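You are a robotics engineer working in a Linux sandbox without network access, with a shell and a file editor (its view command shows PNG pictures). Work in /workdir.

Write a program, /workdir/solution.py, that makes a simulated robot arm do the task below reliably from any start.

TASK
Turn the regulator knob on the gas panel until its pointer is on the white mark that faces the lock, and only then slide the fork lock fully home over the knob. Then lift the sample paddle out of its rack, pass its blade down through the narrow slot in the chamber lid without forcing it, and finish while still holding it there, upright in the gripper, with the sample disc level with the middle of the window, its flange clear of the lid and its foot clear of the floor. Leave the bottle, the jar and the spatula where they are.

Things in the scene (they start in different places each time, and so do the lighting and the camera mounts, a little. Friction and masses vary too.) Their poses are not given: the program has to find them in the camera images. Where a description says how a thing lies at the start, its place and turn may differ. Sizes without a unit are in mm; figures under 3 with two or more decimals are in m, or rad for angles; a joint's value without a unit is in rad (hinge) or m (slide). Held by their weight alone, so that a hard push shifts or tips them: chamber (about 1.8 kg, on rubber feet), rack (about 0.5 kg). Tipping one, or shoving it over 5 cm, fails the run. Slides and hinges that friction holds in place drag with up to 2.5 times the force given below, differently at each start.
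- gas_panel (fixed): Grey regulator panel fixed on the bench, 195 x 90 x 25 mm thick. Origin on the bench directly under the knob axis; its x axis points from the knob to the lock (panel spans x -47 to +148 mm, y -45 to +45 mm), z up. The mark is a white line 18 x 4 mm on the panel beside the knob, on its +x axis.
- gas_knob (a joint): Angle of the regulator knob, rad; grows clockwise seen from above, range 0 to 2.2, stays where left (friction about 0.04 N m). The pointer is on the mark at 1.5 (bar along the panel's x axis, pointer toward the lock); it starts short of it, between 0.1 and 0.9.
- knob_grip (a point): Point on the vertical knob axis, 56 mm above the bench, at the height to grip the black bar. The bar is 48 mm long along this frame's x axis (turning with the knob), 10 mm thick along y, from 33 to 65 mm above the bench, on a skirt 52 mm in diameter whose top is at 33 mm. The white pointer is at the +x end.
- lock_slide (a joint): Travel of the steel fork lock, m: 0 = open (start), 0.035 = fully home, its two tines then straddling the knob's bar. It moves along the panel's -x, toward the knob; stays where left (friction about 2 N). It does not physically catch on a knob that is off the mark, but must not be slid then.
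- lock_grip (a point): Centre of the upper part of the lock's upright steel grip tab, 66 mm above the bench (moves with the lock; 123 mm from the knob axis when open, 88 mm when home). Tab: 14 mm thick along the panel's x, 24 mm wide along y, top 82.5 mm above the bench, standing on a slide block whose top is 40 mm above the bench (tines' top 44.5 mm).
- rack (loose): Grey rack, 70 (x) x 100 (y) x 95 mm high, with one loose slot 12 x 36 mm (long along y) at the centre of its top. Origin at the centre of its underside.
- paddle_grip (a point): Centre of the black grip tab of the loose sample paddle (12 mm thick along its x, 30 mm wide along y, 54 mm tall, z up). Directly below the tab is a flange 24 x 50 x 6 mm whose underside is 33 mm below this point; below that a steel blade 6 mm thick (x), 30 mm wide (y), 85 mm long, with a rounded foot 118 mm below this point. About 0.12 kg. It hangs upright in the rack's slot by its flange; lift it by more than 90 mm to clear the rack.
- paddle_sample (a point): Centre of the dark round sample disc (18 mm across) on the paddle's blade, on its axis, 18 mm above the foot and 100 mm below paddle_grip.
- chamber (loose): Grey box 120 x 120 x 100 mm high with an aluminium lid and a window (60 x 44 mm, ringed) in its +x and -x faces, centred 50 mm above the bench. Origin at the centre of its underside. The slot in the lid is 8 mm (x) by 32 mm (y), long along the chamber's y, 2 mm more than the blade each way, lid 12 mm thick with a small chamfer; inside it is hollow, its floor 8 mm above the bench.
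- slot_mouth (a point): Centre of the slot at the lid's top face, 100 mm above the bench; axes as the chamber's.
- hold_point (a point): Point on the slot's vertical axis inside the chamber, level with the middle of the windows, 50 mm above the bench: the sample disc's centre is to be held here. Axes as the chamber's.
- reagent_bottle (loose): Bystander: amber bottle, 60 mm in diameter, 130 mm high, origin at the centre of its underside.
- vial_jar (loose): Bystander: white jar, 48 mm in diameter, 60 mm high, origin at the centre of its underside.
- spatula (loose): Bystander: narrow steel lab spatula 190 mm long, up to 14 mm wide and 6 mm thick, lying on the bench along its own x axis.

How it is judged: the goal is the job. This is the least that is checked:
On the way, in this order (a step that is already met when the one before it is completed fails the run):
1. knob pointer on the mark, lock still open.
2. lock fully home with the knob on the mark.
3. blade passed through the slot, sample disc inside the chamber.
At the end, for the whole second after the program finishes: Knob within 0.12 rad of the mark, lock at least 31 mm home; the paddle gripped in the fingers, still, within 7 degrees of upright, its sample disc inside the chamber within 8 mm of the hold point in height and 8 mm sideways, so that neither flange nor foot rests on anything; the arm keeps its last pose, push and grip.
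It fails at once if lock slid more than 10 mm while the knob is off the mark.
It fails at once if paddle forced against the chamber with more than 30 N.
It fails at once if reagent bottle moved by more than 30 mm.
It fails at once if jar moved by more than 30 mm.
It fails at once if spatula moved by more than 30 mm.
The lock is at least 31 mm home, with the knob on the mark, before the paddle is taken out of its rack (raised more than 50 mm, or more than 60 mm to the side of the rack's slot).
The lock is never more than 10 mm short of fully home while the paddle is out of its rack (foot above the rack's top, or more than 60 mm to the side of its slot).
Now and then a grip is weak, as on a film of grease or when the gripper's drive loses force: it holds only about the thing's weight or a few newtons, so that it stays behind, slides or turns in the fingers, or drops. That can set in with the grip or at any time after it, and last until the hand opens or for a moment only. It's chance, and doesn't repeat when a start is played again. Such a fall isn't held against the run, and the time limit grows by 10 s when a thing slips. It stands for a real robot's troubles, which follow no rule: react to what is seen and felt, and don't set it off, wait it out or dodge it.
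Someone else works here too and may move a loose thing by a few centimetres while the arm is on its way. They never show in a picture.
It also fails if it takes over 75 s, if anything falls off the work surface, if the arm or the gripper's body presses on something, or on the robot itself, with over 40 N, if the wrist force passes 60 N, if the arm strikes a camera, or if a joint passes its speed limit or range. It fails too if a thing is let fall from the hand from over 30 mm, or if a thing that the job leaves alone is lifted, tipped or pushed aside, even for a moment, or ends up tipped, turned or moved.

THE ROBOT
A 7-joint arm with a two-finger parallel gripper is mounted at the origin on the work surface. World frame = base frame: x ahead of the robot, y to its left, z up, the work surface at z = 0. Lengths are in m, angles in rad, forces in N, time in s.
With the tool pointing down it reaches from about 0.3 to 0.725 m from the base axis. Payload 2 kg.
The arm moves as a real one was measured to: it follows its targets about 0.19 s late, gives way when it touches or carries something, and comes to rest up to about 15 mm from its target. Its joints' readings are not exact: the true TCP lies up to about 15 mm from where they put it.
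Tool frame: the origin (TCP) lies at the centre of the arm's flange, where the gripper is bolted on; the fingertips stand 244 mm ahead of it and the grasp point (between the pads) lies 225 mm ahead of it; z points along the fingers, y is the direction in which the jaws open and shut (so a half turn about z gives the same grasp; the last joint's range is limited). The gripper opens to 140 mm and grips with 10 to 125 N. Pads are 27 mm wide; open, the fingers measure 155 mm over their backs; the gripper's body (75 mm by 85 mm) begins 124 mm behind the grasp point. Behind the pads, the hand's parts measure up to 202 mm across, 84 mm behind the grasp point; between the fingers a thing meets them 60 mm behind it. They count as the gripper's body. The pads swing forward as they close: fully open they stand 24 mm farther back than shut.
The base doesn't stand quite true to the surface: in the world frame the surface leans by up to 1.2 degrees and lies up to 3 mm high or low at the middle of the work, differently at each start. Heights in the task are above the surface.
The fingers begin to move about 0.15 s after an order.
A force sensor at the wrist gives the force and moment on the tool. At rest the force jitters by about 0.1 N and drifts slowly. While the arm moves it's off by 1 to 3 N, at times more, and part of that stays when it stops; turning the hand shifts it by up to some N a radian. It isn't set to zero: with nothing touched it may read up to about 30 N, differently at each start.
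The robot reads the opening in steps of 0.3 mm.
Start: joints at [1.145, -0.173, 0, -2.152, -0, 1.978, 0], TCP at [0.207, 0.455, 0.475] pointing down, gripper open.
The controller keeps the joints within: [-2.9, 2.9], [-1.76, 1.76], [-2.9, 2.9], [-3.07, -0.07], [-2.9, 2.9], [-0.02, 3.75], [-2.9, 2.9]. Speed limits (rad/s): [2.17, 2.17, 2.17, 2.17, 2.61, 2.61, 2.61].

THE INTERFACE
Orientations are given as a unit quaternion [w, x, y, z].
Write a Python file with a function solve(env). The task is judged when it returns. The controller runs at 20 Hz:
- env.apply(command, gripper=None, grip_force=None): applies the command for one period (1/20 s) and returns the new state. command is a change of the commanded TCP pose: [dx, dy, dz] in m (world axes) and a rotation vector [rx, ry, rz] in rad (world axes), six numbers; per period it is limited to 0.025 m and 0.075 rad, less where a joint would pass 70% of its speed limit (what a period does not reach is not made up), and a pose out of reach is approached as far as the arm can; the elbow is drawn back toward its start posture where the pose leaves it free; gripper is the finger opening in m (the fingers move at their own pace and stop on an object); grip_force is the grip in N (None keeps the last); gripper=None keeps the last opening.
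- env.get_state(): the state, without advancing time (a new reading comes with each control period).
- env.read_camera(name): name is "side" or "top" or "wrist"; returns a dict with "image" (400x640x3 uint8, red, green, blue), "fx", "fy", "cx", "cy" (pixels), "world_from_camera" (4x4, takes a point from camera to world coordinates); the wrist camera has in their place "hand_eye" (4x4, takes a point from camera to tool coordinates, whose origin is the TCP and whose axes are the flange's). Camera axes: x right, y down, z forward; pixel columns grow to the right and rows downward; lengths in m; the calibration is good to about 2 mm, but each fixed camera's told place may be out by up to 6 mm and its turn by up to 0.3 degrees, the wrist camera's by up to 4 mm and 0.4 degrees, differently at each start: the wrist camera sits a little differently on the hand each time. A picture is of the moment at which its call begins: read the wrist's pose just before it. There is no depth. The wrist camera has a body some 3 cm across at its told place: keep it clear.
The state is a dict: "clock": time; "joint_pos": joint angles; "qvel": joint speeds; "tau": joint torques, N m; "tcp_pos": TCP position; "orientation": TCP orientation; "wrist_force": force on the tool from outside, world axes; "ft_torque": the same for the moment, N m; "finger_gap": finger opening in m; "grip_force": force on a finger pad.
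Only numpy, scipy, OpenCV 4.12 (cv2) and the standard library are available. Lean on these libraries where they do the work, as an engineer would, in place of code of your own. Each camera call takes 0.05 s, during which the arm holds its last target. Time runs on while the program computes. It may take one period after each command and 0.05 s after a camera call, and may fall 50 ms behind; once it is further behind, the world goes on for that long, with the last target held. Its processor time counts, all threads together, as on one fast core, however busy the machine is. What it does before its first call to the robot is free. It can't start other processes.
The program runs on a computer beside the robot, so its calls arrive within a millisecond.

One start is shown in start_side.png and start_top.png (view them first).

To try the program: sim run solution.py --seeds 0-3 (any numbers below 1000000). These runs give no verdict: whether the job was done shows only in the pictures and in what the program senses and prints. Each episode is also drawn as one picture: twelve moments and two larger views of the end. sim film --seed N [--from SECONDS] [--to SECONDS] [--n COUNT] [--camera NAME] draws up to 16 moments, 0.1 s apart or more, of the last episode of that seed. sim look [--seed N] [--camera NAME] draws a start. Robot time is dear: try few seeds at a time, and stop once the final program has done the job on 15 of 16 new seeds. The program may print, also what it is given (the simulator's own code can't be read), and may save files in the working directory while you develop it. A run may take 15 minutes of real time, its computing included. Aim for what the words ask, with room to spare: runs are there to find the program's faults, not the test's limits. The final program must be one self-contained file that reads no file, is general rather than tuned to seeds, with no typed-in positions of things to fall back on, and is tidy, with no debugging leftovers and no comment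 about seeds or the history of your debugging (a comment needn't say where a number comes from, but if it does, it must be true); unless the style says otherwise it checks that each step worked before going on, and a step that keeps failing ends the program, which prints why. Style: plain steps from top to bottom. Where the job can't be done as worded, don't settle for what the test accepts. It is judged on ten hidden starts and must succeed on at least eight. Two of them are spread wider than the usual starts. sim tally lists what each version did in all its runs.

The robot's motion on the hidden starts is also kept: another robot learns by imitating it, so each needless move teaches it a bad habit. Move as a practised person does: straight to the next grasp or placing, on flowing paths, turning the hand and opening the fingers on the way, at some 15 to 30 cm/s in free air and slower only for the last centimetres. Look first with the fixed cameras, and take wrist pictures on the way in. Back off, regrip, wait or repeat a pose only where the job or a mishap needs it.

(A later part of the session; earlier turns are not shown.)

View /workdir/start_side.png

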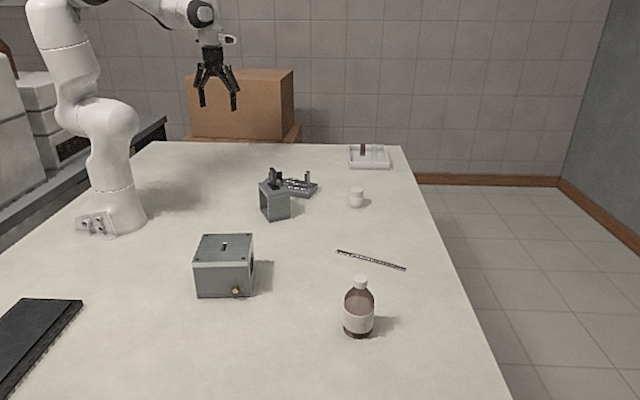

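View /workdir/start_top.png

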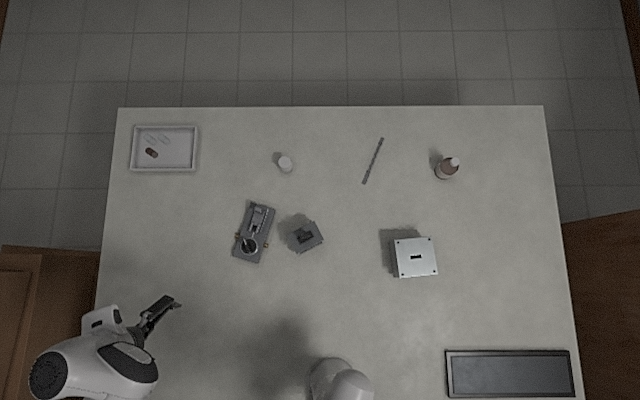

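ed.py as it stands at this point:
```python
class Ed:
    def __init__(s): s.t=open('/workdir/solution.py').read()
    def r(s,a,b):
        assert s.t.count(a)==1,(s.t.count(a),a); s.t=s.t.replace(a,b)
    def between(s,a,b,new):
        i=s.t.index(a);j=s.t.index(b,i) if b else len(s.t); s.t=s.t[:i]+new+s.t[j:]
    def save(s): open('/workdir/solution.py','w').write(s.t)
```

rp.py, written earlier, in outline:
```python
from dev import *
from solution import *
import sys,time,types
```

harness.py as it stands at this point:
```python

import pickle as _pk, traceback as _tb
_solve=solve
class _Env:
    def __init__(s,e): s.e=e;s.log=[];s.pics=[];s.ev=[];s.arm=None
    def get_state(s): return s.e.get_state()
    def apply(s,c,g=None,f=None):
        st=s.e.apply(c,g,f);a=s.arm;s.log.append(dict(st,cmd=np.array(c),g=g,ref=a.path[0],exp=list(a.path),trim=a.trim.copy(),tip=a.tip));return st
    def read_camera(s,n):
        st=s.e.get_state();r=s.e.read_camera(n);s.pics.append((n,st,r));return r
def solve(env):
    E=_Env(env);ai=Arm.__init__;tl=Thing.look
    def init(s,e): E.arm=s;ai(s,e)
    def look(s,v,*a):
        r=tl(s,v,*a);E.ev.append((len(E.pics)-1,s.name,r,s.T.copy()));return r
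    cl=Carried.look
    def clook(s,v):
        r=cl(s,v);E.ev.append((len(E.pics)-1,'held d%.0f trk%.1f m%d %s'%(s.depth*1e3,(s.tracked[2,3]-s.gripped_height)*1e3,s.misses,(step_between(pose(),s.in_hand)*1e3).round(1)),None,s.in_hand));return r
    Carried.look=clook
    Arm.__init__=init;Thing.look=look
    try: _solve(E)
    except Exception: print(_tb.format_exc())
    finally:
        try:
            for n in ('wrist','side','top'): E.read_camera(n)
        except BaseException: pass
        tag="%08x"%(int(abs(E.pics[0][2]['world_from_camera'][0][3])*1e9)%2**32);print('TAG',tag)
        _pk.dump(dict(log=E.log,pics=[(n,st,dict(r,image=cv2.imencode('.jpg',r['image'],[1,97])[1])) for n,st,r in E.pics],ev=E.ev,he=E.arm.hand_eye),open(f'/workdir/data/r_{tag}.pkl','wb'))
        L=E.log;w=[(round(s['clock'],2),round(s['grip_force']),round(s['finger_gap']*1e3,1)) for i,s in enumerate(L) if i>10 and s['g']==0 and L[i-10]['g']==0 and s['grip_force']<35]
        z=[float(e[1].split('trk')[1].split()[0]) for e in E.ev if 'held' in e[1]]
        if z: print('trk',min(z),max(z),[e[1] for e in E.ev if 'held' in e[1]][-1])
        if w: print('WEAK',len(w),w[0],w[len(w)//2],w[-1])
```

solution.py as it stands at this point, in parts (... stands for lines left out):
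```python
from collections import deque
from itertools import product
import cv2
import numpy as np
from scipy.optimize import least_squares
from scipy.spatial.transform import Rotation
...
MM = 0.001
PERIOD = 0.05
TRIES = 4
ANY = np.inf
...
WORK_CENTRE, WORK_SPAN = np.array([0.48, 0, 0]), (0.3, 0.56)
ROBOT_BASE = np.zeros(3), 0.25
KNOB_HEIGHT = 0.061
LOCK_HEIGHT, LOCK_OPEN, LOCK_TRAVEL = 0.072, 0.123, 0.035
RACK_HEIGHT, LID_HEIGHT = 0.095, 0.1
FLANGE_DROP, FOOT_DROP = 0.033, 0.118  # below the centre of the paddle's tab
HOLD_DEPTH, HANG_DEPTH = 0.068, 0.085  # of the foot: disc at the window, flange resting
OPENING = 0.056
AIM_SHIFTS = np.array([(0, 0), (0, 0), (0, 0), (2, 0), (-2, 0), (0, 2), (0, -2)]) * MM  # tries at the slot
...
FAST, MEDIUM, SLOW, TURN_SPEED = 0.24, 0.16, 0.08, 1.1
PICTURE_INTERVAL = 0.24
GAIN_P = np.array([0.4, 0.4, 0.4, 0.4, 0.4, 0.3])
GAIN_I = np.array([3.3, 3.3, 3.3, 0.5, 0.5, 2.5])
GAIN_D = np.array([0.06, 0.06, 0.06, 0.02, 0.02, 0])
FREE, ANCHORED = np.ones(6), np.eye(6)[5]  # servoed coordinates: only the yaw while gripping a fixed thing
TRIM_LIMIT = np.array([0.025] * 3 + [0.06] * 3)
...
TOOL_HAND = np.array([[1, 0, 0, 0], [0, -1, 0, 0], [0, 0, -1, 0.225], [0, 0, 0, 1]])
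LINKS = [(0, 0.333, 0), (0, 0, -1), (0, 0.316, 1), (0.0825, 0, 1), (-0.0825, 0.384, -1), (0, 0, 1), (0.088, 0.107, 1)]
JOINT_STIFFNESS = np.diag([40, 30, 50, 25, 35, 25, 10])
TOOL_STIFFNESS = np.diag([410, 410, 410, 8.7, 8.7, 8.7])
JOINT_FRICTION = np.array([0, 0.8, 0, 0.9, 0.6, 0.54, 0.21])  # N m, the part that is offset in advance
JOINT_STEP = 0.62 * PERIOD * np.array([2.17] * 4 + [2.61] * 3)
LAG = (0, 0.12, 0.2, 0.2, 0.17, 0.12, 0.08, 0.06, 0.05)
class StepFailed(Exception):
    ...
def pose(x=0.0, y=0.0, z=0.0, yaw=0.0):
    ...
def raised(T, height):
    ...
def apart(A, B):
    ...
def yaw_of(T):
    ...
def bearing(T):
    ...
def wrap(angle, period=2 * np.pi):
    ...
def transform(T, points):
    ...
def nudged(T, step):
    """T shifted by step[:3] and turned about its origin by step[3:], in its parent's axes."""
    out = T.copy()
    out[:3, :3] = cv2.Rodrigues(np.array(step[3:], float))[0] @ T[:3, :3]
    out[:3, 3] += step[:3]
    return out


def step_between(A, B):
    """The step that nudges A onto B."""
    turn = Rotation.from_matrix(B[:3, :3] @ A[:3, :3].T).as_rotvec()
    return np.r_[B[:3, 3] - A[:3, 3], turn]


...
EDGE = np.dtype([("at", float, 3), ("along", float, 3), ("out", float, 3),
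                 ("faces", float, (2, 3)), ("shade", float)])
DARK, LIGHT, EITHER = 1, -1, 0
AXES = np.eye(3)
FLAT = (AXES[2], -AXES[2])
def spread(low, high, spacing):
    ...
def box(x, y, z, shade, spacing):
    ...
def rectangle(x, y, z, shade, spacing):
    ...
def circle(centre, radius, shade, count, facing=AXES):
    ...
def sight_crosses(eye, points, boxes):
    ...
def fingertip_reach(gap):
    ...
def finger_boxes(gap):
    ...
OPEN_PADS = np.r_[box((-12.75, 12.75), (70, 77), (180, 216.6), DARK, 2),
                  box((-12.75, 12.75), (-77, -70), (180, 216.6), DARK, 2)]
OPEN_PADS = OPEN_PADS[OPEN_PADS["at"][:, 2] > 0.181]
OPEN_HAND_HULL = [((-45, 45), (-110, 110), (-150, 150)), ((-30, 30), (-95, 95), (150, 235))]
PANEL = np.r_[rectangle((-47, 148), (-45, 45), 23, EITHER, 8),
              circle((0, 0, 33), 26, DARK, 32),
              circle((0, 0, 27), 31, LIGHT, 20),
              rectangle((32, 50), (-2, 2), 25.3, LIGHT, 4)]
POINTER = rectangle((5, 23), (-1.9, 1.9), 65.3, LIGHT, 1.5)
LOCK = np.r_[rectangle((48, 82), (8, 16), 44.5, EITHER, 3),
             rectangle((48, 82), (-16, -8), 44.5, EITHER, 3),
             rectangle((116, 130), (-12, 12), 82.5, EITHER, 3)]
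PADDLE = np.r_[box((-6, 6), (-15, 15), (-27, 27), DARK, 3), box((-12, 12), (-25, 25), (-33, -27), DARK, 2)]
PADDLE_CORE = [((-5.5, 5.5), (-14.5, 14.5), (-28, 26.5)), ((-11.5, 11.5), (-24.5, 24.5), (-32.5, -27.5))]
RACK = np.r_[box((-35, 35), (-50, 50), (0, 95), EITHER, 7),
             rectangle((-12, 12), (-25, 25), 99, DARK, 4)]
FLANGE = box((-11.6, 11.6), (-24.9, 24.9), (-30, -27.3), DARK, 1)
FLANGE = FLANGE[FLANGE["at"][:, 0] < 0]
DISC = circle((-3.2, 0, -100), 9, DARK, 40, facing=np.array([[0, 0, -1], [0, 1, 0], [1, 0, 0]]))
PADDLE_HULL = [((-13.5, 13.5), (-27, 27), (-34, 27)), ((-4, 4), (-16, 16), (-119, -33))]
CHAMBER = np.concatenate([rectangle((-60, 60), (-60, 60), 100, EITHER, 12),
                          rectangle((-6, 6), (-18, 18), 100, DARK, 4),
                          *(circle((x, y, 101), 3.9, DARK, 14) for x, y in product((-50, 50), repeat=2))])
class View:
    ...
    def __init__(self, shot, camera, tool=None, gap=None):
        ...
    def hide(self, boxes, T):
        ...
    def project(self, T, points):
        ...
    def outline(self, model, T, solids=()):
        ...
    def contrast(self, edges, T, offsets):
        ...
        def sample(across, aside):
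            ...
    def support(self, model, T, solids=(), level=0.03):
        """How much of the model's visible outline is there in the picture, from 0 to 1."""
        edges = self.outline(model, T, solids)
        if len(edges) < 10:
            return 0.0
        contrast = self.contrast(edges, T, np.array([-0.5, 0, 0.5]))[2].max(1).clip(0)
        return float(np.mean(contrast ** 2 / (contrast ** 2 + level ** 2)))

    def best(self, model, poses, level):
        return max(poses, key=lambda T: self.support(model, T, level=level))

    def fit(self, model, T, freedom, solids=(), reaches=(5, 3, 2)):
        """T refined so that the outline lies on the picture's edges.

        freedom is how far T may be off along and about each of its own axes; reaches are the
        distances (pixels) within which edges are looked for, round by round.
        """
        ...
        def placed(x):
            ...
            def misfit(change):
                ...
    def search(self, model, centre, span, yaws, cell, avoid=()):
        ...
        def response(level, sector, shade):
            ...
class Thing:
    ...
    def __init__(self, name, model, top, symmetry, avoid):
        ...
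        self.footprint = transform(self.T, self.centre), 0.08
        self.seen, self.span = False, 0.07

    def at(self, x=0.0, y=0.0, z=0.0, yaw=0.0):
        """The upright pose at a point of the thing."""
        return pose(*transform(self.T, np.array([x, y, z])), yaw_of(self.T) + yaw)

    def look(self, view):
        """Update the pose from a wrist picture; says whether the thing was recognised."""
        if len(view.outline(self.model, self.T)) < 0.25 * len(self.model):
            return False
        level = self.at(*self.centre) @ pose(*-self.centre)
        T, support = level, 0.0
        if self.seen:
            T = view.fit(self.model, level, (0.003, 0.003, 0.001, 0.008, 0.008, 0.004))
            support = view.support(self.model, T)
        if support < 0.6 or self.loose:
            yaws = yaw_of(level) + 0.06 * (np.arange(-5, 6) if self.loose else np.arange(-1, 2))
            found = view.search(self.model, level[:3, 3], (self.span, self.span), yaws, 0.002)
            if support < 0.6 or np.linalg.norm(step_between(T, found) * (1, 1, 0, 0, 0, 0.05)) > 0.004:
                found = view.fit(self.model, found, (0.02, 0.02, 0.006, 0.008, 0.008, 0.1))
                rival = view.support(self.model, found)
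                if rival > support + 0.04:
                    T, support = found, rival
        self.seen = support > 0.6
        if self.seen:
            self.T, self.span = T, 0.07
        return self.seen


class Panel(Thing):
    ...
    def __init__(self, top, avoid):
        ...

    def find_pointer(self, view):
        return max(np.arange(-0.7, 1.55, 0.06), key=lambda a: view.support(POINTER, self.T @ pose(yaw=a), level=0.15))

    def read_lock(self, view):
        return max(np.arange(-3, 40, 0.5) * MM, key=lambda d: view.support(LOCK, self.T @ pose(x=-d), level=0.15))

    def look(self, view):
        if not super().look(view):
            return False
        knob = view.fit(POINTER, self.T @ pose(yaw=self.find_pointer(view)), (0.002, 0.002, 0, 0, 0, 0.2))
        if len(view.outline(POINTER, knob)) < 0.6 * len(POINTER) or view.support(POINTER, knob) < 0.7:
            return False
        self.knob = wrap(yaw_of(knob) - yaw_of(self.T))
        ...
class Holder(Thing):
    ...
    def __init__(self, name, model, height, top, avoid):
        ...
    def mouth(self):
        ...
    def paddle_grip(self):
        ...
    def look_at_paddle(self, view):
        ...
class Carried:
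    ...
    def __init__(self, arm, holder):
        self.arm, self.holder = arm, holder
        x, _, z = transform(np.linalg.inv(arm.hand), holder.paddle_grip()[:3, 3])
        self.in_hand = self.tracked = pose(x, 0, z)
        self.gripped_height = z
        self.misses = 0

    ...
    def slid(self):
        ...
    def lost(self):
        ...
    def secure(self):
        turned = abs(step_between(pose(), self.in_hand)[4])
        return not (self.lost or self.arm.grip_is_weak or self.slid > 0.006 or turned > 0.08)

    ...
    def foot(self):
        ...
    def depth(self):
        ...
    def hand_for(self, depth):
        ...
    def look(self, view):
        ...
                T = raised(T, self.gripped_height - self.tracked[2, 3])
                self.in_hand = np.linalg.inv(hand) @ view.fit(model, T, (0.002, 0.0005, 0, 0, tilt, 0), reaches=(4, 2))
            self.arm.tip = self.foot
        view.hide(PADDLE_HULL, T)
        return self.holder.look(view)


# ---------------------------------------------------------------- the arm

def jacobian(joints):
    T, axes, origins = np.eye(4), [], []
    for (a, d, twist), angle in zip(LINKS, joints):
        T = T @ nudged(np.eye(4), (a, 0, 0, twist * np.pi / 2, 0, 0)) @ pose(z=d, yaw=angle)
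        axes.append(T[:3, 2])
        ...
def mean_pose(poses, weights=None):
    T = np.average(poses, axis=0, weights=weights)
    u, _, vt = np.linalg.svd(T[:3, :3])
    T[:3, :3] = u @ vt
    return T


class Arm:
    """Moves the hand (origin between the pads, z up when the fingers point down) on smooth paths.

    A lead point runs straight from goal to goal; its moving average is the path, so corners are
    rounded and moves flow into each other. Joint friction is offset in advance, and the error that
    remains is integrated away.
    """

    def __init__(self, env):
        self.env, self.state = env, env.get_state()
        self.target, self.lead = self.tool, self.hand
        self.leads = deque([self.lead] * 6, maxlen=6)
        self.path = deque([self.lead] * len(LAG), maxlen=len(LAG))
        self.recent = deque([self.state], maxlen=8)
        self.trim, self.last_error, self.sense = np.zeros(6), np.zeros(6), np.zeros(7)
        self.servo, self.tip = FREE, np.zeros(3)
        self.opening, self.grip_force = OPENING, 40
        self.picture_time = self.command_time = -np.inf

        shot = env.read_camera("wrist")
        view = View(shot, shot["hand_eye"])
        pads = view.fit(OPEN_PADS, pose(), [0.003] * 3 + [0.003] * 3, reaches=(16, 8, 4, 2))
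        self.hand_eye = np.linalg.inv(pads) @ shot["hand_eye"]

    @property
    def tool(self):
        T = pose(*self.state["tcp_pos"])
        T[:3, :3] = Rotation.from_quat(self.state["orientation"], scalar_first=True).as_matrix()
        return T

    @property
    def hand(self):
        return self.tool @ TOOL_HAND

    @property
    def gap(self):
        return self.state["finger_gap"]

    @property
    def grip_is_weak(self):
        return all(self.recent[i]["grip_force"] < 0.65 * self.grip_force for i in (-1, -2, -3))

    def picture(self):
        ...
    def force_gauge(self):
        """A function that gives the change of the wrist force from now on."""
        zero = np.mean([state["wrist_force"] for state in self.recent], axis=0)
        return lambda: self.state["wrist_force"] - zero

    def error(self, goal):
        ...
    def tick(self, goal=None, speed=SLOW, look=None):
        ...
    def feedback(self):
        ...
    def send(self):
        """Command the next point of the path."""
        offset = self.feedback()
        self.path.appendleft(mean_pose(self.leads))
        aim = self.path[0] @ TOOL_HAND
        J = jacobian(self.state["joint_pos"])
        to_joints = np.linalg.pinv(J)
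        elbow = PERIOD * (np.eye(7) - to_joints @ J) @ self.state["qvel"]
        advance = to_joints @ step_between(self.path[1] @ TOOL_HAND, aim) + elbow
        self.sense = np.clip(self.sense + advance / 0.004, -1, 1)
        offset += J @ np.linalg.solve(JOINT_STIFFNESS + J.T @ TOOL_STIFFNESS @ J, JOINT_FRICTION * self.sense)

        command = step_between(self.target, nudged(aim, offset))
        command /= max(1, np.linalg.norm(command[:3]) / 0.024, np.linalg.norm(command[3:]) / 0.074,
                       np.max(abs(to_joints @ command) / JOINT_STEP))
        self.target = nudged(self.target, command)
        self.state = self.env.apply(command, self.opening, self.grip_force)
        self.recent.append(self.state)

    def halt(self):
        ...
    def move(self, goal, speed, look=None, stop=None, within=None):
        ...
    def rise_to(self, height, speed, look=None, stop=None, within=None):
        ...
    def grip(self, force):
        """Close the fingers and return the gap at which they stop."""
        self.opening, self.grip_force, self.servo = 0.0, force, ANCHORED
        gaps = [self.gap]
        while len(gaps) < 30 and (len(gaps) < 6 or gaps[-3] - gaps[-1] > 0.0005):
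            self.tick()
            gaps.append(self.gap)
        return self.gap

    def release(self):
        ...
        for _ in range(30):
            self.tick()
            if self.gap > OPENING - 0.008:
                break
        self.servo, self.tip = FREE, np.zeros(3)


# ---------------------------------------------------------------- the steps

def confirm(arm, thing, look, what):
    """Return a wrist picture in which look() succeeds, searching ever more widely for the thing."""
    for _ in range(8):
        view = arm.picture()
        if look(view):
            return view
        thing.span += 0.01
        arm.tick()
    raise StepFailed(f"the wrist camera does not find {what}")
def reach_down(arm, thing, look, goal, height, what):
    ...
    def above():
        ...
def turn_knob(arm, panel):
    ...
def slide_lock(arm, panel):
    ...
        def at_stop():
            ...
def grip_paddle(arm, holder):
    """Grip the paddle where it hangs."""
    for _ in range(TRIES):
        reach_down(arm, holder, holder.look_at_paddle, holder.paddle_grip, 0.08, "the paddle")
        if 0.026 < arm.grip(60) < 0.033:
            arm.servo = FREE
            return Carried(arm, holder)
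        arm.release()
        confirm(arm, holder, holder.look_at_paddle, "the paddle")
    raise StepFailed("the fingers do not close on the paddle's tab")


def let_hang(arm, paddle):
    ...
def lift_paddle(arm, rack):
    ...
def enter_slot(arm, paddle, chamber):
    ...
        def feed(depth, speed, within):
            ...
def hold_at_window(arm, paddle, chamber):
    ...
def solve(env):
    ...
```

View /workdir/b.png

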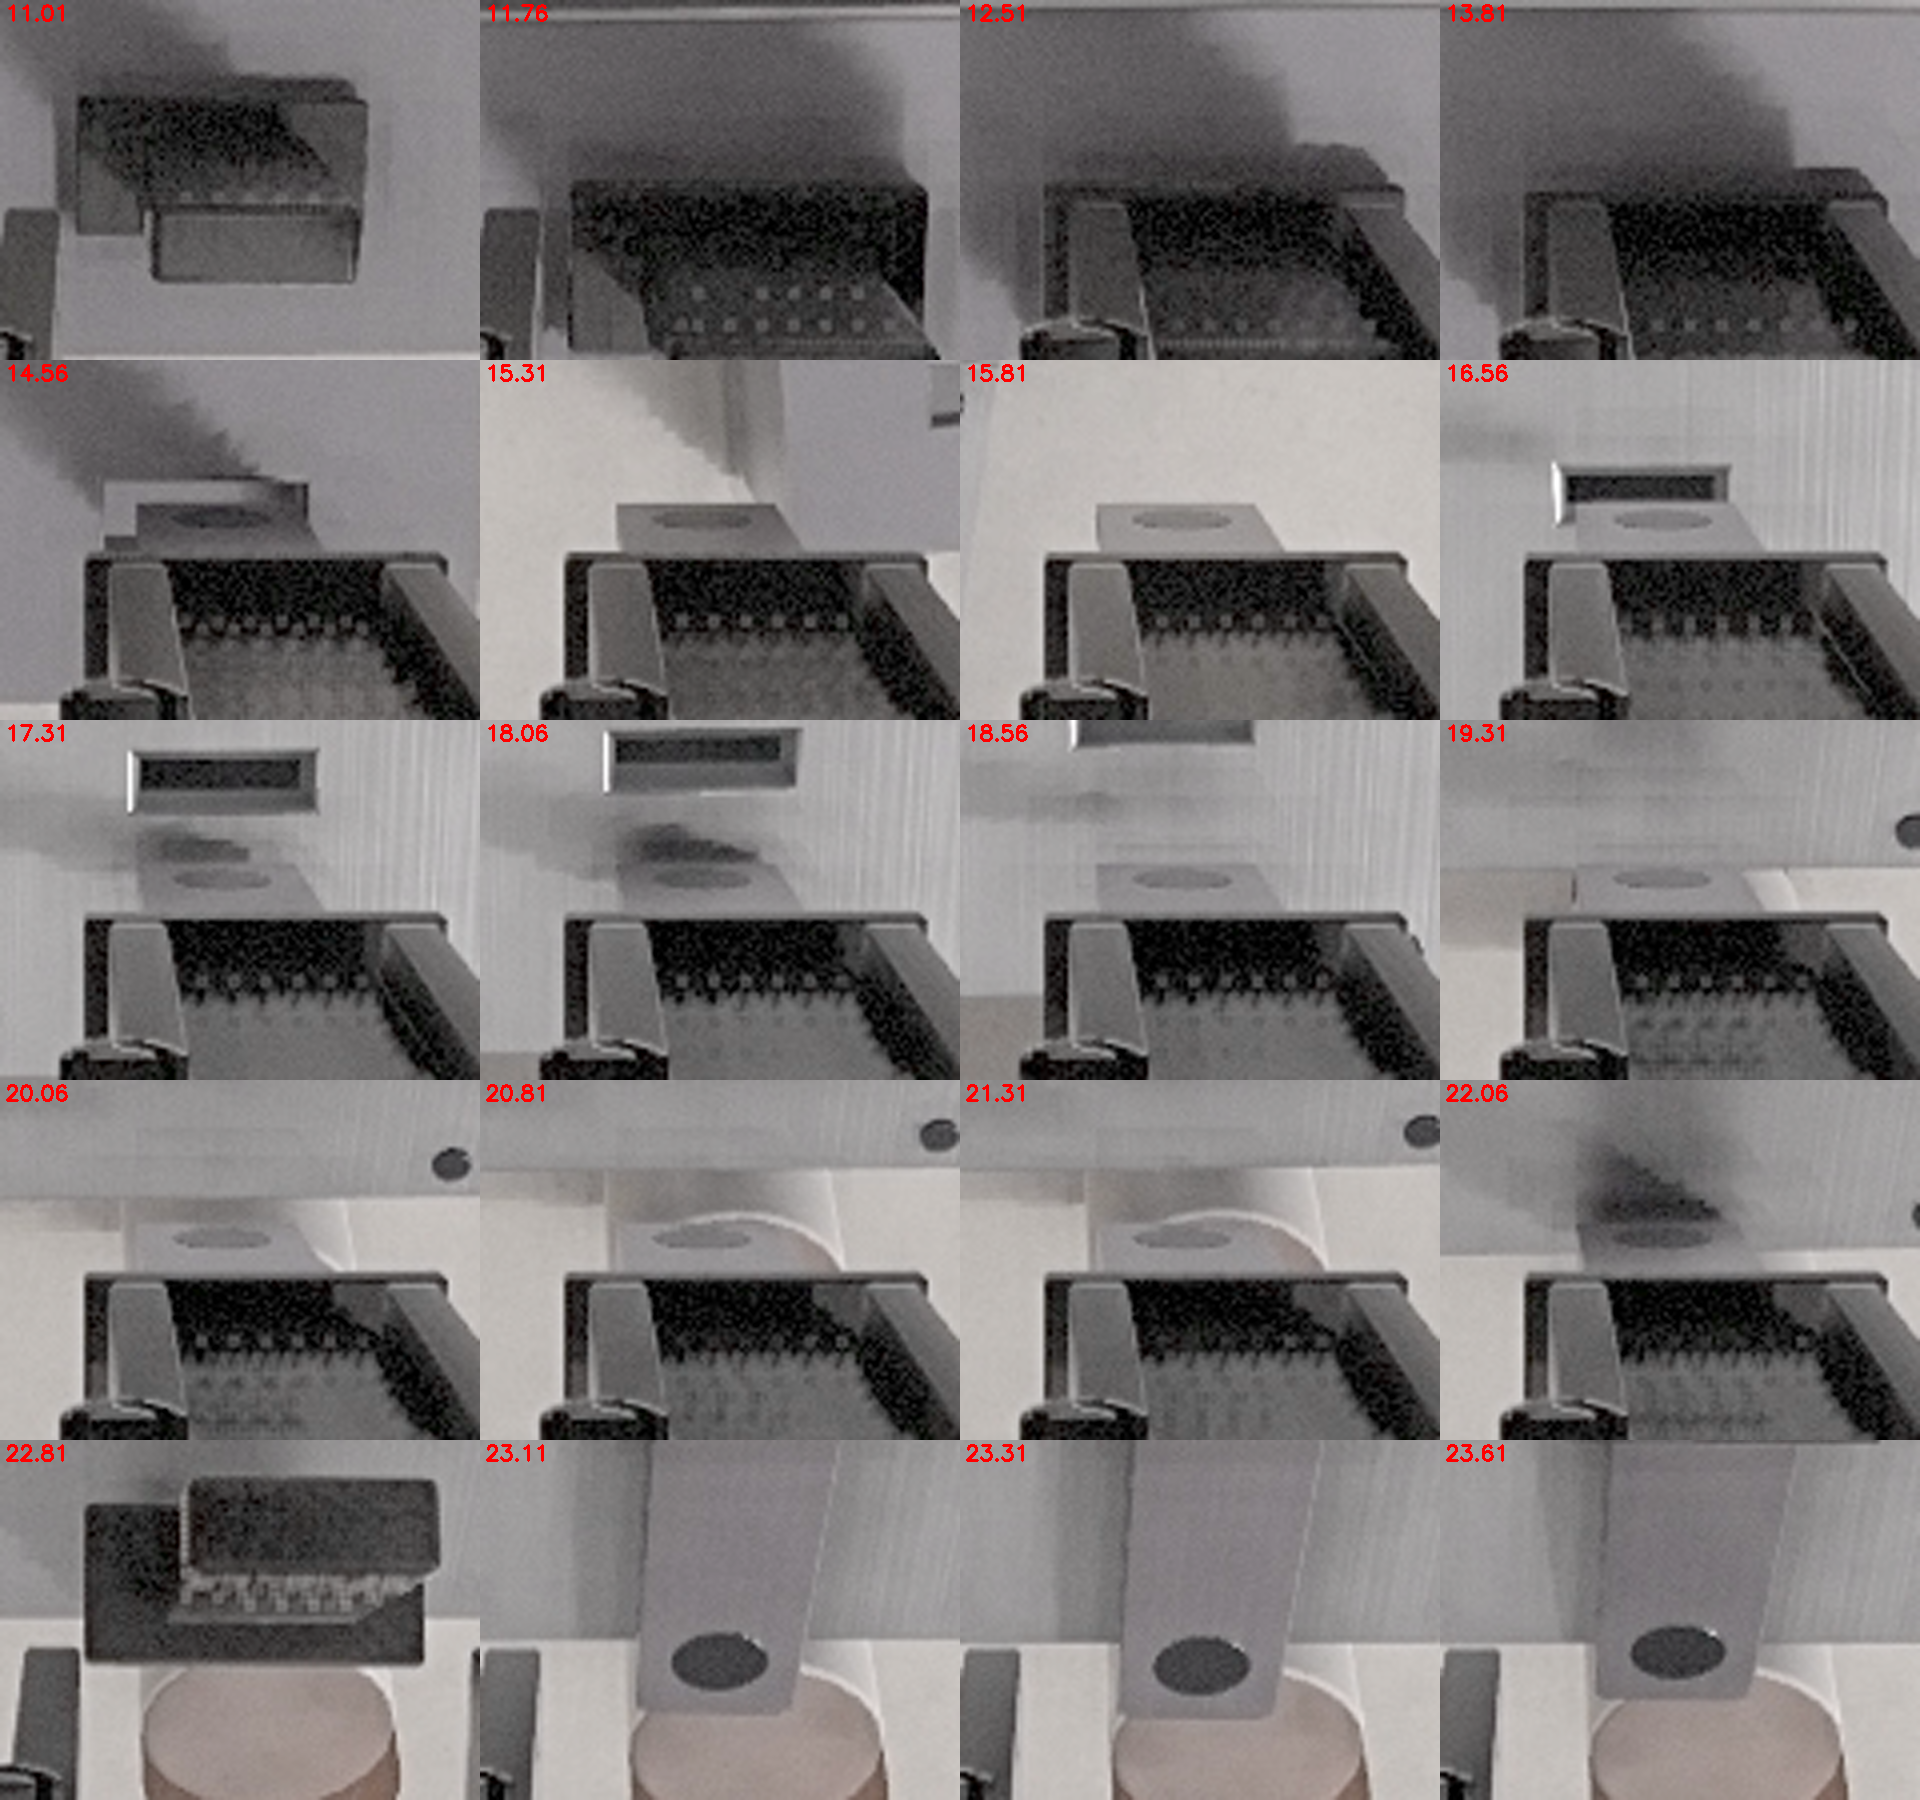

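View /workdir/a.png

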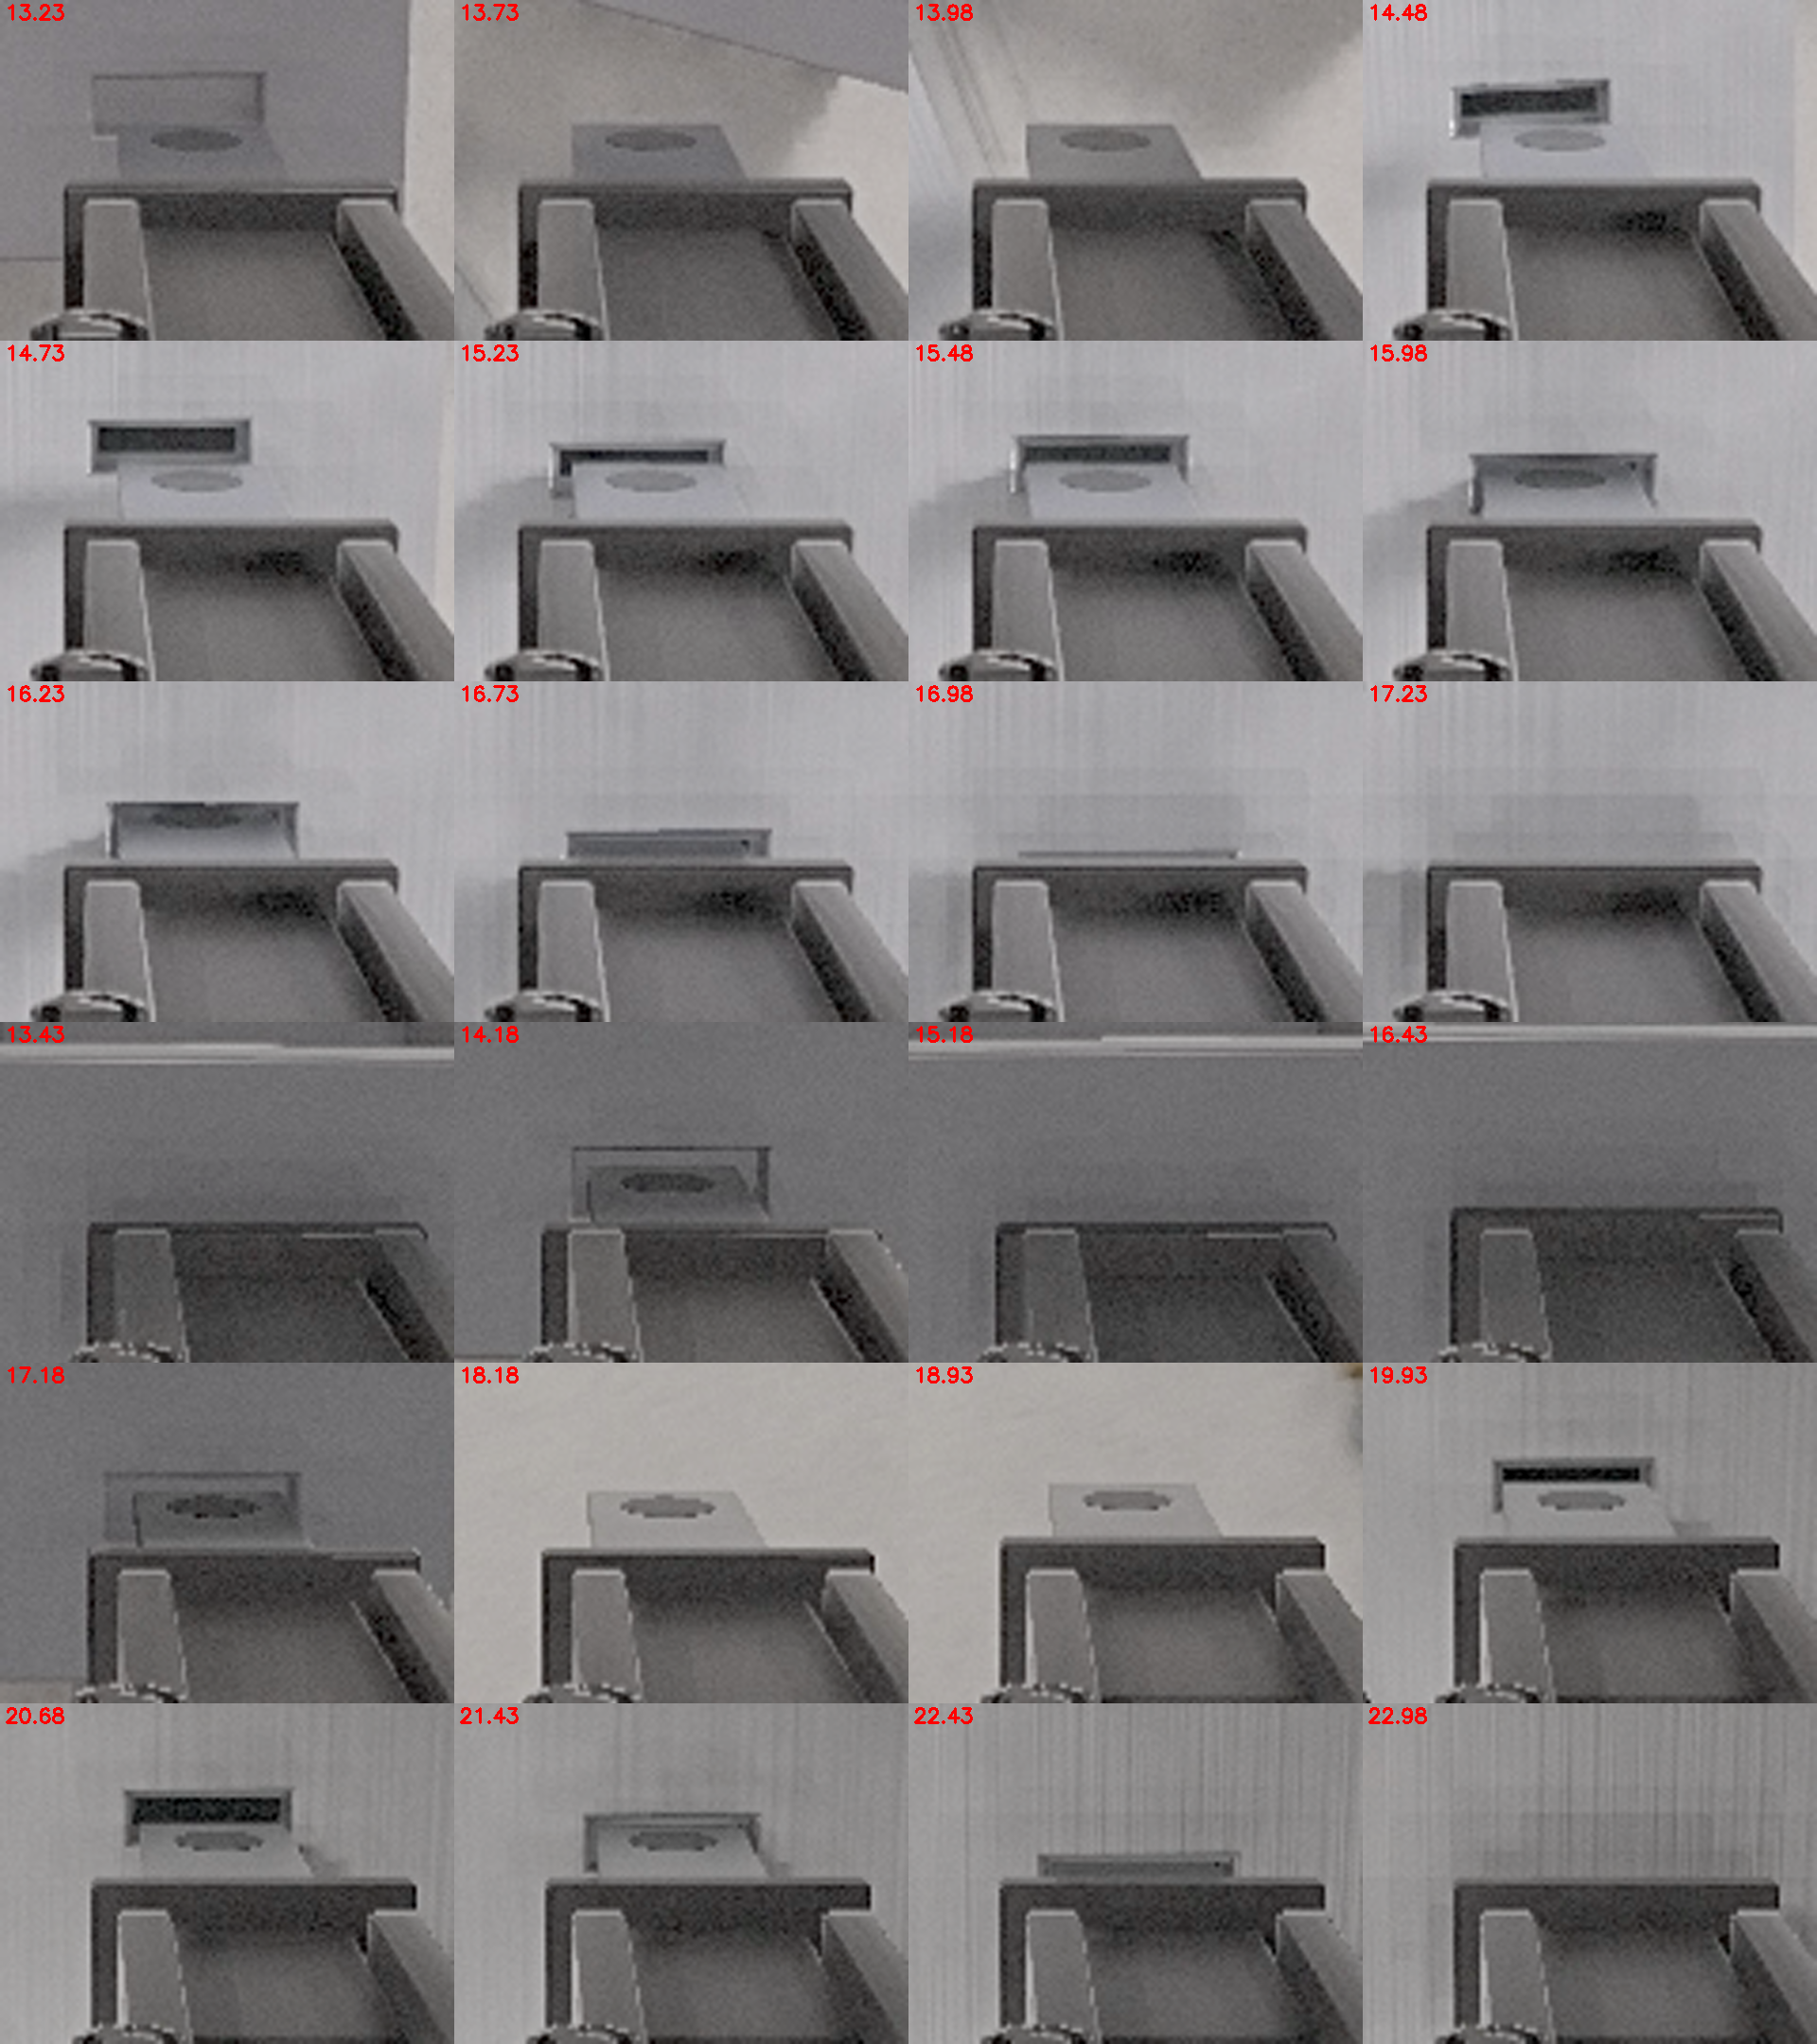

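```bash
cd /workdir; export OMP_NUM_THREADS=1 OPENBLAS_NUM_THREADS=1; python3 - <<'E'
from ed import Ed
e=Ed()
e.between("        self.in_hand = self.tracked = pose(x, 0, z)","    @property\n    def lost",'''        self.in_hand = self.gripped = pose(x, 0, z)
        self.disc_row, self.misses = None, 0

    @property
    def slid(self):
        return abs(self.in_hand[2, 3] - self.gripped[2, 3])

''')
e.r("self.slid > 0.006","self.slid > 0.007")
e.between('''    def look(self, view):
        """Update the paddle's pose''',"# ---------------------------------------------------------------- the arm",'''    def find_disc(self, view, T):
        """The pixel row of the disc's centre, or None. Bars such as the slot are filtered out."""
        rim = view.project(T, DISC["at"])
        column = round(rim[:, 0].mean())
        flange_row = round(view.project(T, FLANGE["at"])[:, 1].min())
        strip = view.shade[flange_row - 50:flange_row - 1, column - 17:column + 18]
        fine = np.ones((9 * 8, 33 * 8), np.float32)
        cv2.fillConvexPoly(fine, np.rint((rim - rim.mean(0) + (16.5, 4.5)) * 8).astype(np.int32), 0)
        spot = cv2.GaussianBlur(cv2.resize(fine, (33, 9), interpolation=cv2.INTER_AREA), (0, 0), 0.6)
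        plain = cv2.matchTemplate(strip, spot, cv2.TM_CCOEFF_NORMED)
        barless = cv2.matchTemplate(*(a - a.mean(1, keepdims=True) for a in (strip, spot)), cv2.TM_CCOEFF_NORMED)
        _, score, _, (_, row) = cv2.minMaxLoc(0.3 * plain + 0.7 * barless)
        self.dbg = (0.3 * plain + 0.7 * barless).max(1)
        return flange_row - 46 + row if score > 0.65 else None

    def look(self, view):
        """Update the paddle's pose in the hand, then the holder's pose.

        Changing light shifts the flange's edge as much as a small slide does, so the height is
        re-estimated only when the grip was felt to falter or the paddle has clearly moved.
        """
        hand = view.tool @ TOOL_HAND
        row = self.find_disc(view, hand @ self.in_hand) if self.depth < 0.012 else None

        def slid_by(drop):
            T = raised(hand @ self.in_hand, -drop)
            if row is None:
                return T
            level, tilted = (view.project(U, DISC["at"])[:, 1].mean() for U in (T, T @ pitch(0.01)))
            return T @ pitch(0.01 * (row - level) / (tilted - level))

        drops = np.arange(-8, 30, 2) * MM
        supports = np.array([view.support(FLANGE, slid_by(drop), level=0.1) for drop in drops])
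        jumped = supports.max() > supports[abs(drops) < 0.007].max() + 0.2
        slipping = (jumped or self.arm.grip_faltered or self.gripped[0, 3] - self.in_hand[0, 3] > 0.0025
                    or (None not in (row, self.disc_row) and abs(row - self.disc_row) > 1 and self.depth < -0.004))
        model, tilt = (FLANGE, 0) if row is None else (np.r_[FLANGE, DISC], 0.03)
        across, height = (0, 0.005) if slipping else (0.001, 0)
        T = view.fit(model, slid_by(drops[supports.argmax()] if slipping else 0),
                     (across, 0.0003, height, 0.03 * tilt, tilt, 0.004), reaches=(3, 2))
        self.misses = 0 if view.support(FLANGE, T) > 0.4 else self.misses + 1
        if not self.misses:
            self.in_hand, self.disc_row = np.linalg.inv(hand) @ T, row
            self.arm.tip = self.foot
        view.hide(PADDLE_HULL, T)
        return self.holder.look(view)


''')
e.r('''    def best(self, model, poses, level):
        return max(poses, key=lambda T: self.support(model, T, level=level))

''','')
e.r("def step_between","def pitch(angle):\n    return nudged(pose(), (0, 0, 0, 0, angle, 0))\n\n\ndef step_between")
e.r("    @property\n    def grip_is_weak",'''    @property
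    def grip_faltered(self):
        return any(force < 0.65 * self.grip_force for force in self.pad_forces)

    @property
    def grip_is_weak''')
e.r('all(self.recent[i]["grip_force"] < 0.65 * self.grip_force for i in (-1, -2, -3))','all(force < 0.65 * self.grip_force for force in self.pad_forces)')
e.r("        self.recent.append(self.state)\n",'        self.wrist_forces.append(self.state["wrist_force"])\n        self.pad_forces.append(self.state["grip_force"])\n')
e.r("self.recent = deque([self.state], maxlen=8)",'self.wrist_forces = deque([self.state["wrist_force"]], maxlen=8)\n        self.pad_forces = deque(maxlen=6)')
e.r('[state["wrist_force"] for state in self.recent]',"self.wrist_forces")
e.r("            gaps.append(self.gap)\n",'            gaps.append(self.gap)\n        self.pad_forces.extend([self.state["grip_force"]] * self.pad_forces.maxlen)\n')
e.r("holder.look_at_paddle, holder.paddle_grip, 0.08, \"the paddle\")","holder.look_at_paddle, lambda: holder.paddle_grip() @ GRIP_OFFSET, 0.08, \"the paddle\")")
e.r("# ---------------------------------------------------------------- the steps\n","# ---------------------------------------------------------------- the steps\n\nGRIP_OFFSET = pose(x=0.002)  # keeps the flange's edge in the wrist camera's sight\n\n")
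e.save()
s=open('harness.py').read().replace("s.tracked[2,3]-s.gripped_height","s.in_hand[2,3]-s.gripped[2,3]").replace("L[i-10]['g']==0","all(l['g']==0 for l in L[i-10:i])");open('harness.py','w').write(s)
E
cat > rp2.py <<'E'
from rp import *
for sd in sys.argv[1:]:
    r=RUN(sd);w=r['pics'][0][2];top=View(w,w['world_from_camera']);av=[(np.array([.2,.55,0]),.12)]
    p=Panel(top,av);c=Holder('c',CHAMBER,.1,top,av+[p.footprint]);k=Holder('r',RACK,.095,top,av+[p.footprint,c.footprint]);pad=None;arm=types.SimpleNamespace(grip_is_weak=False);Z=[];O=[];tm=0
    for s,v in views(r,9):
        arm.hand=v.tool@TOOL_HAND;arm.gap=s['finger_gap'];t=time.process_time()
        if apart(arm.hand,p.T)<.14: continue
        if arm.gap>.04:
            pad=None;h=min((k,c),key=lambda h:apart(h.T,arm.hand)) if Z and k.seen else k
            if h.look_at_paddle(v):Z.append('%.1f'%(h.mouth()[2,3]*1e3))
            continue
        if pad is None: pad=Carried(arm,h);t0=s['clock'];Z.append('|');O.append('G%.1f'%(pad.gripped[0,3]*1e3))
        arm.grip_faltered=any(l['grip_force']<39 for l in r['log'] if max(t0,s['clock']-.36)<l['clock']<=s['clock'])
        if pad.depth<-.02 and pad.holder is k:pad.holder=c;Z.append('||')
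        pad.dbg=None;ok=pad.look(v);tm=max(tm,time.process_time()-t);x=step_between(pose(),pad.in_hand)*1e3
        if ok:Z.append('%.1f'%(pad.holder.mouth()[2,3]*1e3))
        d=pad.dbg;O.append('(%.1f %.0f %.0f%s)'%(x[0],x[2],x[4],'' if d is None else ' s%.0f/%.0f'%(d.max()*100,100*d[abs(np.arange(len(d))-d.argmax())>3].max())))
    print(sd,'%.0fms'%(tm*1e3),*Z,'\n   ',*O)
E
python3 rp2.py 2 3 6 7 8 9 10 11
```

```text
2 27ms 97.0 97.8 97.9 98.0 98.0 98.1 98.1 98.1 98.0 | 98.5 98.7 99.1 || 103.9 104.2 103.9 103.5 103.2 102.6 102.1 101.9 101.6 101.4 101.3 101.0 100.6 100.5 100.4 100.4 100.4 100.3 
    G-0.1 (-0.5 0 0) (-0.7 0 0) (0.1 0 -0) (0.4 0 -0) (-0.2 0 -26 s86/45) (-0.4 0 -27 s89/53) (-0.5 0 -27 s46/25) (-0.5 0 -28 s91/27) (-0.6 0 -30 s92/26) (-0.5 0 -29 s88/38) (-0.5 0 -29 s90/58) (-0.5 0 -30 s90/49) (-0.5 0 -30 s88/38) (-0.5 0 -29 s82/57) (-0.5 0 -27 s78/31) (-0.4 0 -27) (-0.4 0 -27) (-0.4 0 -27) (-0.4 0 -27) (-0.4 0 -27) (-0.4 0 -27) (-0.4 0 -27)
3 26ms 96.6 96.0 95.2 94.7 94.1 93.9 93.8 94.0 | 94.5 94.9 95.1 94.6 | 94.9 95.2 95.3 || 108.2 107.7 107.5 103.7 103.2 102.4 101.9 101.3 100.9 100.8 100.6 100.6 100.6 100.5 100.5 100.6 101.1 101.6 102.1 102.4 102.5 102.5 102.5 102.5 102.5 102.4 102.3 102.2 102.2 101.9 101.6 
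    G0.2 (-0.0 1 0) (0.0 1 -0) (0.2 1 -0) G-0.6 (-0.1 3 0) (0.2 3 -0) (0.7 3 -0) (0.9 3 -0) (0.3 3 -33 s85/48) (0.0 3 -37 s92/63) (-0.1 3 -37 s59/42) (-0.2 3 -41 s77/27) (-0.2 3 -41 s90/26) (-0.2 3 -42 s93/37) (-0.3 3 -43 s80/54) (-0.3 3 -44 s92/58) (-0.3 3 -42 s80/52) (-0.2 3 -42 s81/45) (-0.2 3 -42 s61/40) (-0.1 3 -42 s58/48) (-0.2 3 -42 s57/49) (-0.2 3 -42 s56/50) (-0.2 3 -42 s54/26) (-0.1 3 -39 s91/36) (-0.2 3 -39 s91/40) (-0.1 3 -38 s70/46) (-0.2 3 -39 s93/52) (-0.3 3 -40 s92/68) (-0.4 3 -42 s90/69) (-0.4 3 -42 s89/78) (-0.3 3 -40 s89/63) (-0.3 3 -39 s86/61) (-0.3 3 -40 s91/55) (-0.2 3 -40 s93/68) (-0.2 3 -40 s91/56) (-0.3 3 -40 s86/61) (-0.2 3 -38 s69/58) (-0.2 3 -38 s64/63) (-0.2 3 -47 s66/62) (-0.1 3 -51 s66/61)
6 25ms 103.3 103.5 103.0 102.6 102.2 102.3 102.2 102.2 | 102.1 102.1 102.0 || 107.0 107.1 107.0 106.7 106.5 106.6 106.3 106.1 105.9 105.8 105.7 105.6 105.5 105.4 
    G-1.1 (-1.1 -0 -0) (-1.2 -0 -0) (-0.5 -0 -0) (-0.2 -0 -0) (0.0 -0 -0 s88/53) (0.1 -0 1 s91/32) (0.2 -0 2 s75/30) (0.2 -0 2 s97/70) (0.2 -0 1 s97/49) (0.2 -0 1 s97/58) (0.2 -0 1 s94/56) (0.2 -0 1 s92/61) (0.1 -0 0 s92/44) (0.3 -0 4 s90/30) (0.4 -0 4 s88/56) (0.4 -0 4) (0.4 -0 4) (0.4 -0 4) (0.4 -0 4) (0.5 -0 4) (0.7 -0 4)
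7 26ms 98.4 98.3 98.2 98.1 98.5 | 99.1 99.4 99.5 99.5 || 102.6 102.7 103.0 102.9 102.4 101.9 101.6 101.4 101.3 101.3 101.3 101.2 101.2 101.3 101.3 101.3 101.0 100.9 100.8 100.7 100.5 100.5 100.4 
    G0.6 (0.2 1 -0) (0.2 1 0) (0.6 1 -0) (0.8 1 0) (-0.1 1 -38 s76/37) (-0.2 1 -35 s88/57) (-0.2 1 -37 s73/57) (-0.3 1 -38 s84/19) (-0.3 1 -39 s92/33) (-0.3 1 -38 s91/58) (-0.3 1 -38 s91/31) (-0.3 1 -38 s89/31) (-0.3 1 -39 s86/43) (-0.3 1 -37 s84/40) (-0.3 1 -37 s86/37) (-0.3 1 -38 s85/43) (-0.3 1 -39 s86/43) (-0.3 1 -38 s85/53) (-0.3 1 -38 s84/37) (-0.3 1 -34 s88/39) (-0.2 1 -33 s80/47) (-0.1 1 -33) (-0.1 1 -33) (-0.1 1 -33) (-0.2 1 -33) (-0.1 1 -33) (-0.3 1 -33)
8 25ms 95.2 96.3 96.1 97.1 97.9 98.4 98.8 99.6 99.9 | 100.1 100.1 100.3 || 102.5 103.2 103.8 104.0 104.1 104.3 104.3 104.4 104.3 104.4 104.2 104.0 103.8 103.6 103.6 103.7 103.7 
    G-0.1 (-0.1 -1 -0) (-0.1 -1 -0) (0.6 -1 -0) (0.5 -1 -0) (0.5 -1 -11 s93/54) (0.5 -1 -11 s95/44) (0.3 -1 -13 s91/44) (0.2 -1 -13 s91/35) (0.2 -1 -14 s92/21) (0.3 -1 -13 s93/30) (0.4 -1 -12 s93/23) (0.3 -1 -13 s93/57) (0.3 -1 -13 s92/46) (0.4 -1 -11 s85/27) (0.4 -1 -11 s86/32) (0.4 -1 -13 s90/39) (0.4 -1 -13 s93/46) (0.4 -1 -13 s86/39) (0.4 -1 -12 s80/43) (0.4 -1 -12) (0.5 -1 -12) (0.5 -1 -12) (0.5 -1 -12) (0.4 -1 -12) (0.3 -1 -12) (0.3 -1 -12)
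9 25ms 99.9 101.6 106.1 106.1 105.9 105.6 105.7 105.7 | 105.6 105.7 || 98.8 99.1 99.6 100.5 101.8 102.8 104.0 105.1 105.7 106.3 106.4 106.3 106.2 106.3 106.2 106.3 106.4 106.3 | 
    G-0.4 (0.0 -0 -0) (0.1 -0 -0) (0.6 -0 -0) (0.9 -0 -0) (0.9 -0 -2 s92/47) (0.8 -0 -3 s89/26) (0.7 -0 -3 s88/24) (0.8 -0 -3 s89/44) (0.9 -0 -3 s88/29) (0.9 -0 -3 s84/48) (0.8 -0 -3 s87/26) (0.8 -0 -4 s85/54) (0.8 -0 -4 s83/30) (0.8 -0 -3 s84/26) (0.8 -0 -4 s76/49) (0.7 -0 -4 s86/29) (0.8 -0 -4 s79/37) (0.8 -1 -2 s76/23) (0.7 -5 -2) (0.6 -5 -2) (0.6 -5 -2) (0.6 -5 -2) (0.7 -5 -2) (0.7 -5 -2) (0.8 -5 -2) G-205.5 (-205.5 1 0) (-205.5 1 0) (-205.5 1 0) (-205.5 1 0) (-205.5 1 0)
10 26ms 95.1 96.2 97.9 99.7 100.4 100.4 100.7 100.7 101.4 | 102.4 || 100.2 105.9 105.9 105.5 105.3 105.1 104.9 104.6 104.6 104.4 104.3 104.2 104.3 104.5 104.6 104.7 
    G0.8 (1.3 1 0) (1.3 1 0) (1.2 1 -0) (1.2 1 -0) (1.2 1 4 s93/30) (1.1 1 4 s92/41) (0.9 1 0 s91/29) (-0.2 1 -11 s91/32) (-0.4 1 -15 s91/35) (-0.4 1 -15 s85/55) (-0.4 1 -15 s84/55) (-0.3 1 -14 s85/52) (-0.3 1 -15 s90/63) (-0.3 1 -14 s86/68) (-0.3 1 -14 s79/66) (-0.5 1 -14) (-0.5 1 -14) (-0.5 1 -14) (-0.5 1 -14) (-0.5 1 -14) (-0.5 1 -14) (-0.5 1 -14)
11 26ms 94.4 94.9 95.0 94.5 93.6 94.7 95.2 96.2 97.1 | 97.9 98.4 98.6 98.9 98.2 98.0 98.2 98.2 98.3 98.4 | 98.3 98.4 98.9 99.8 99.7 || 97.4 97.4 97.5 98.1 98.8 99.3 99.6 100.0 100.1 100.2 100.3 100.1 99.9 99.6 99.3 98.8 98.7 98.6 98.6 
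    G-1.0 (0.9 -0 -0) (1.1 -0 -0) (2.0 -0 -0) (2.0 -0 0) (2.1 -0 -0) (2.0 -0 -0) (1.2 -0 -0) (1.1 -0 -0) (1.1 -0 -0) G-1.9 (-0.4 -4 0) (-0.2 -4 -0) (0.1 -4 -0) (0.5 -4 -0) (0.5 -4 -9 s91/44) (0.3 -4 -12 s89/23) (0.3 -4 -12 s94/29) (0.2 -4 -13 s94/45) (0.3 -9 -10 s95/21) (0.3 -10 -11 s95/23) (0.2 -10 -13 s95/28) (0.1 -10 -13 s87/8) (0.1 -10 -13 s95/18) (0.1 -10 -14 s95/46) (0.1 -10 -14 s94/38) (0.2 -10 -14 s90/27) (0.2 -10 -14 s88/38) (0.2 -10 -14 s88/36) (0.2 -10 -14 s89/45) (0.2 -10 -14 s90/37) (0.2 -10 -12 s83/20) (0.2 -10 -12) (0.2 -10 -12) (0.2 -10 -12) (0.3 -10 -12) (0.3 -10 -12) (0.3 -10 -12) (0.3 -10 -12)
```

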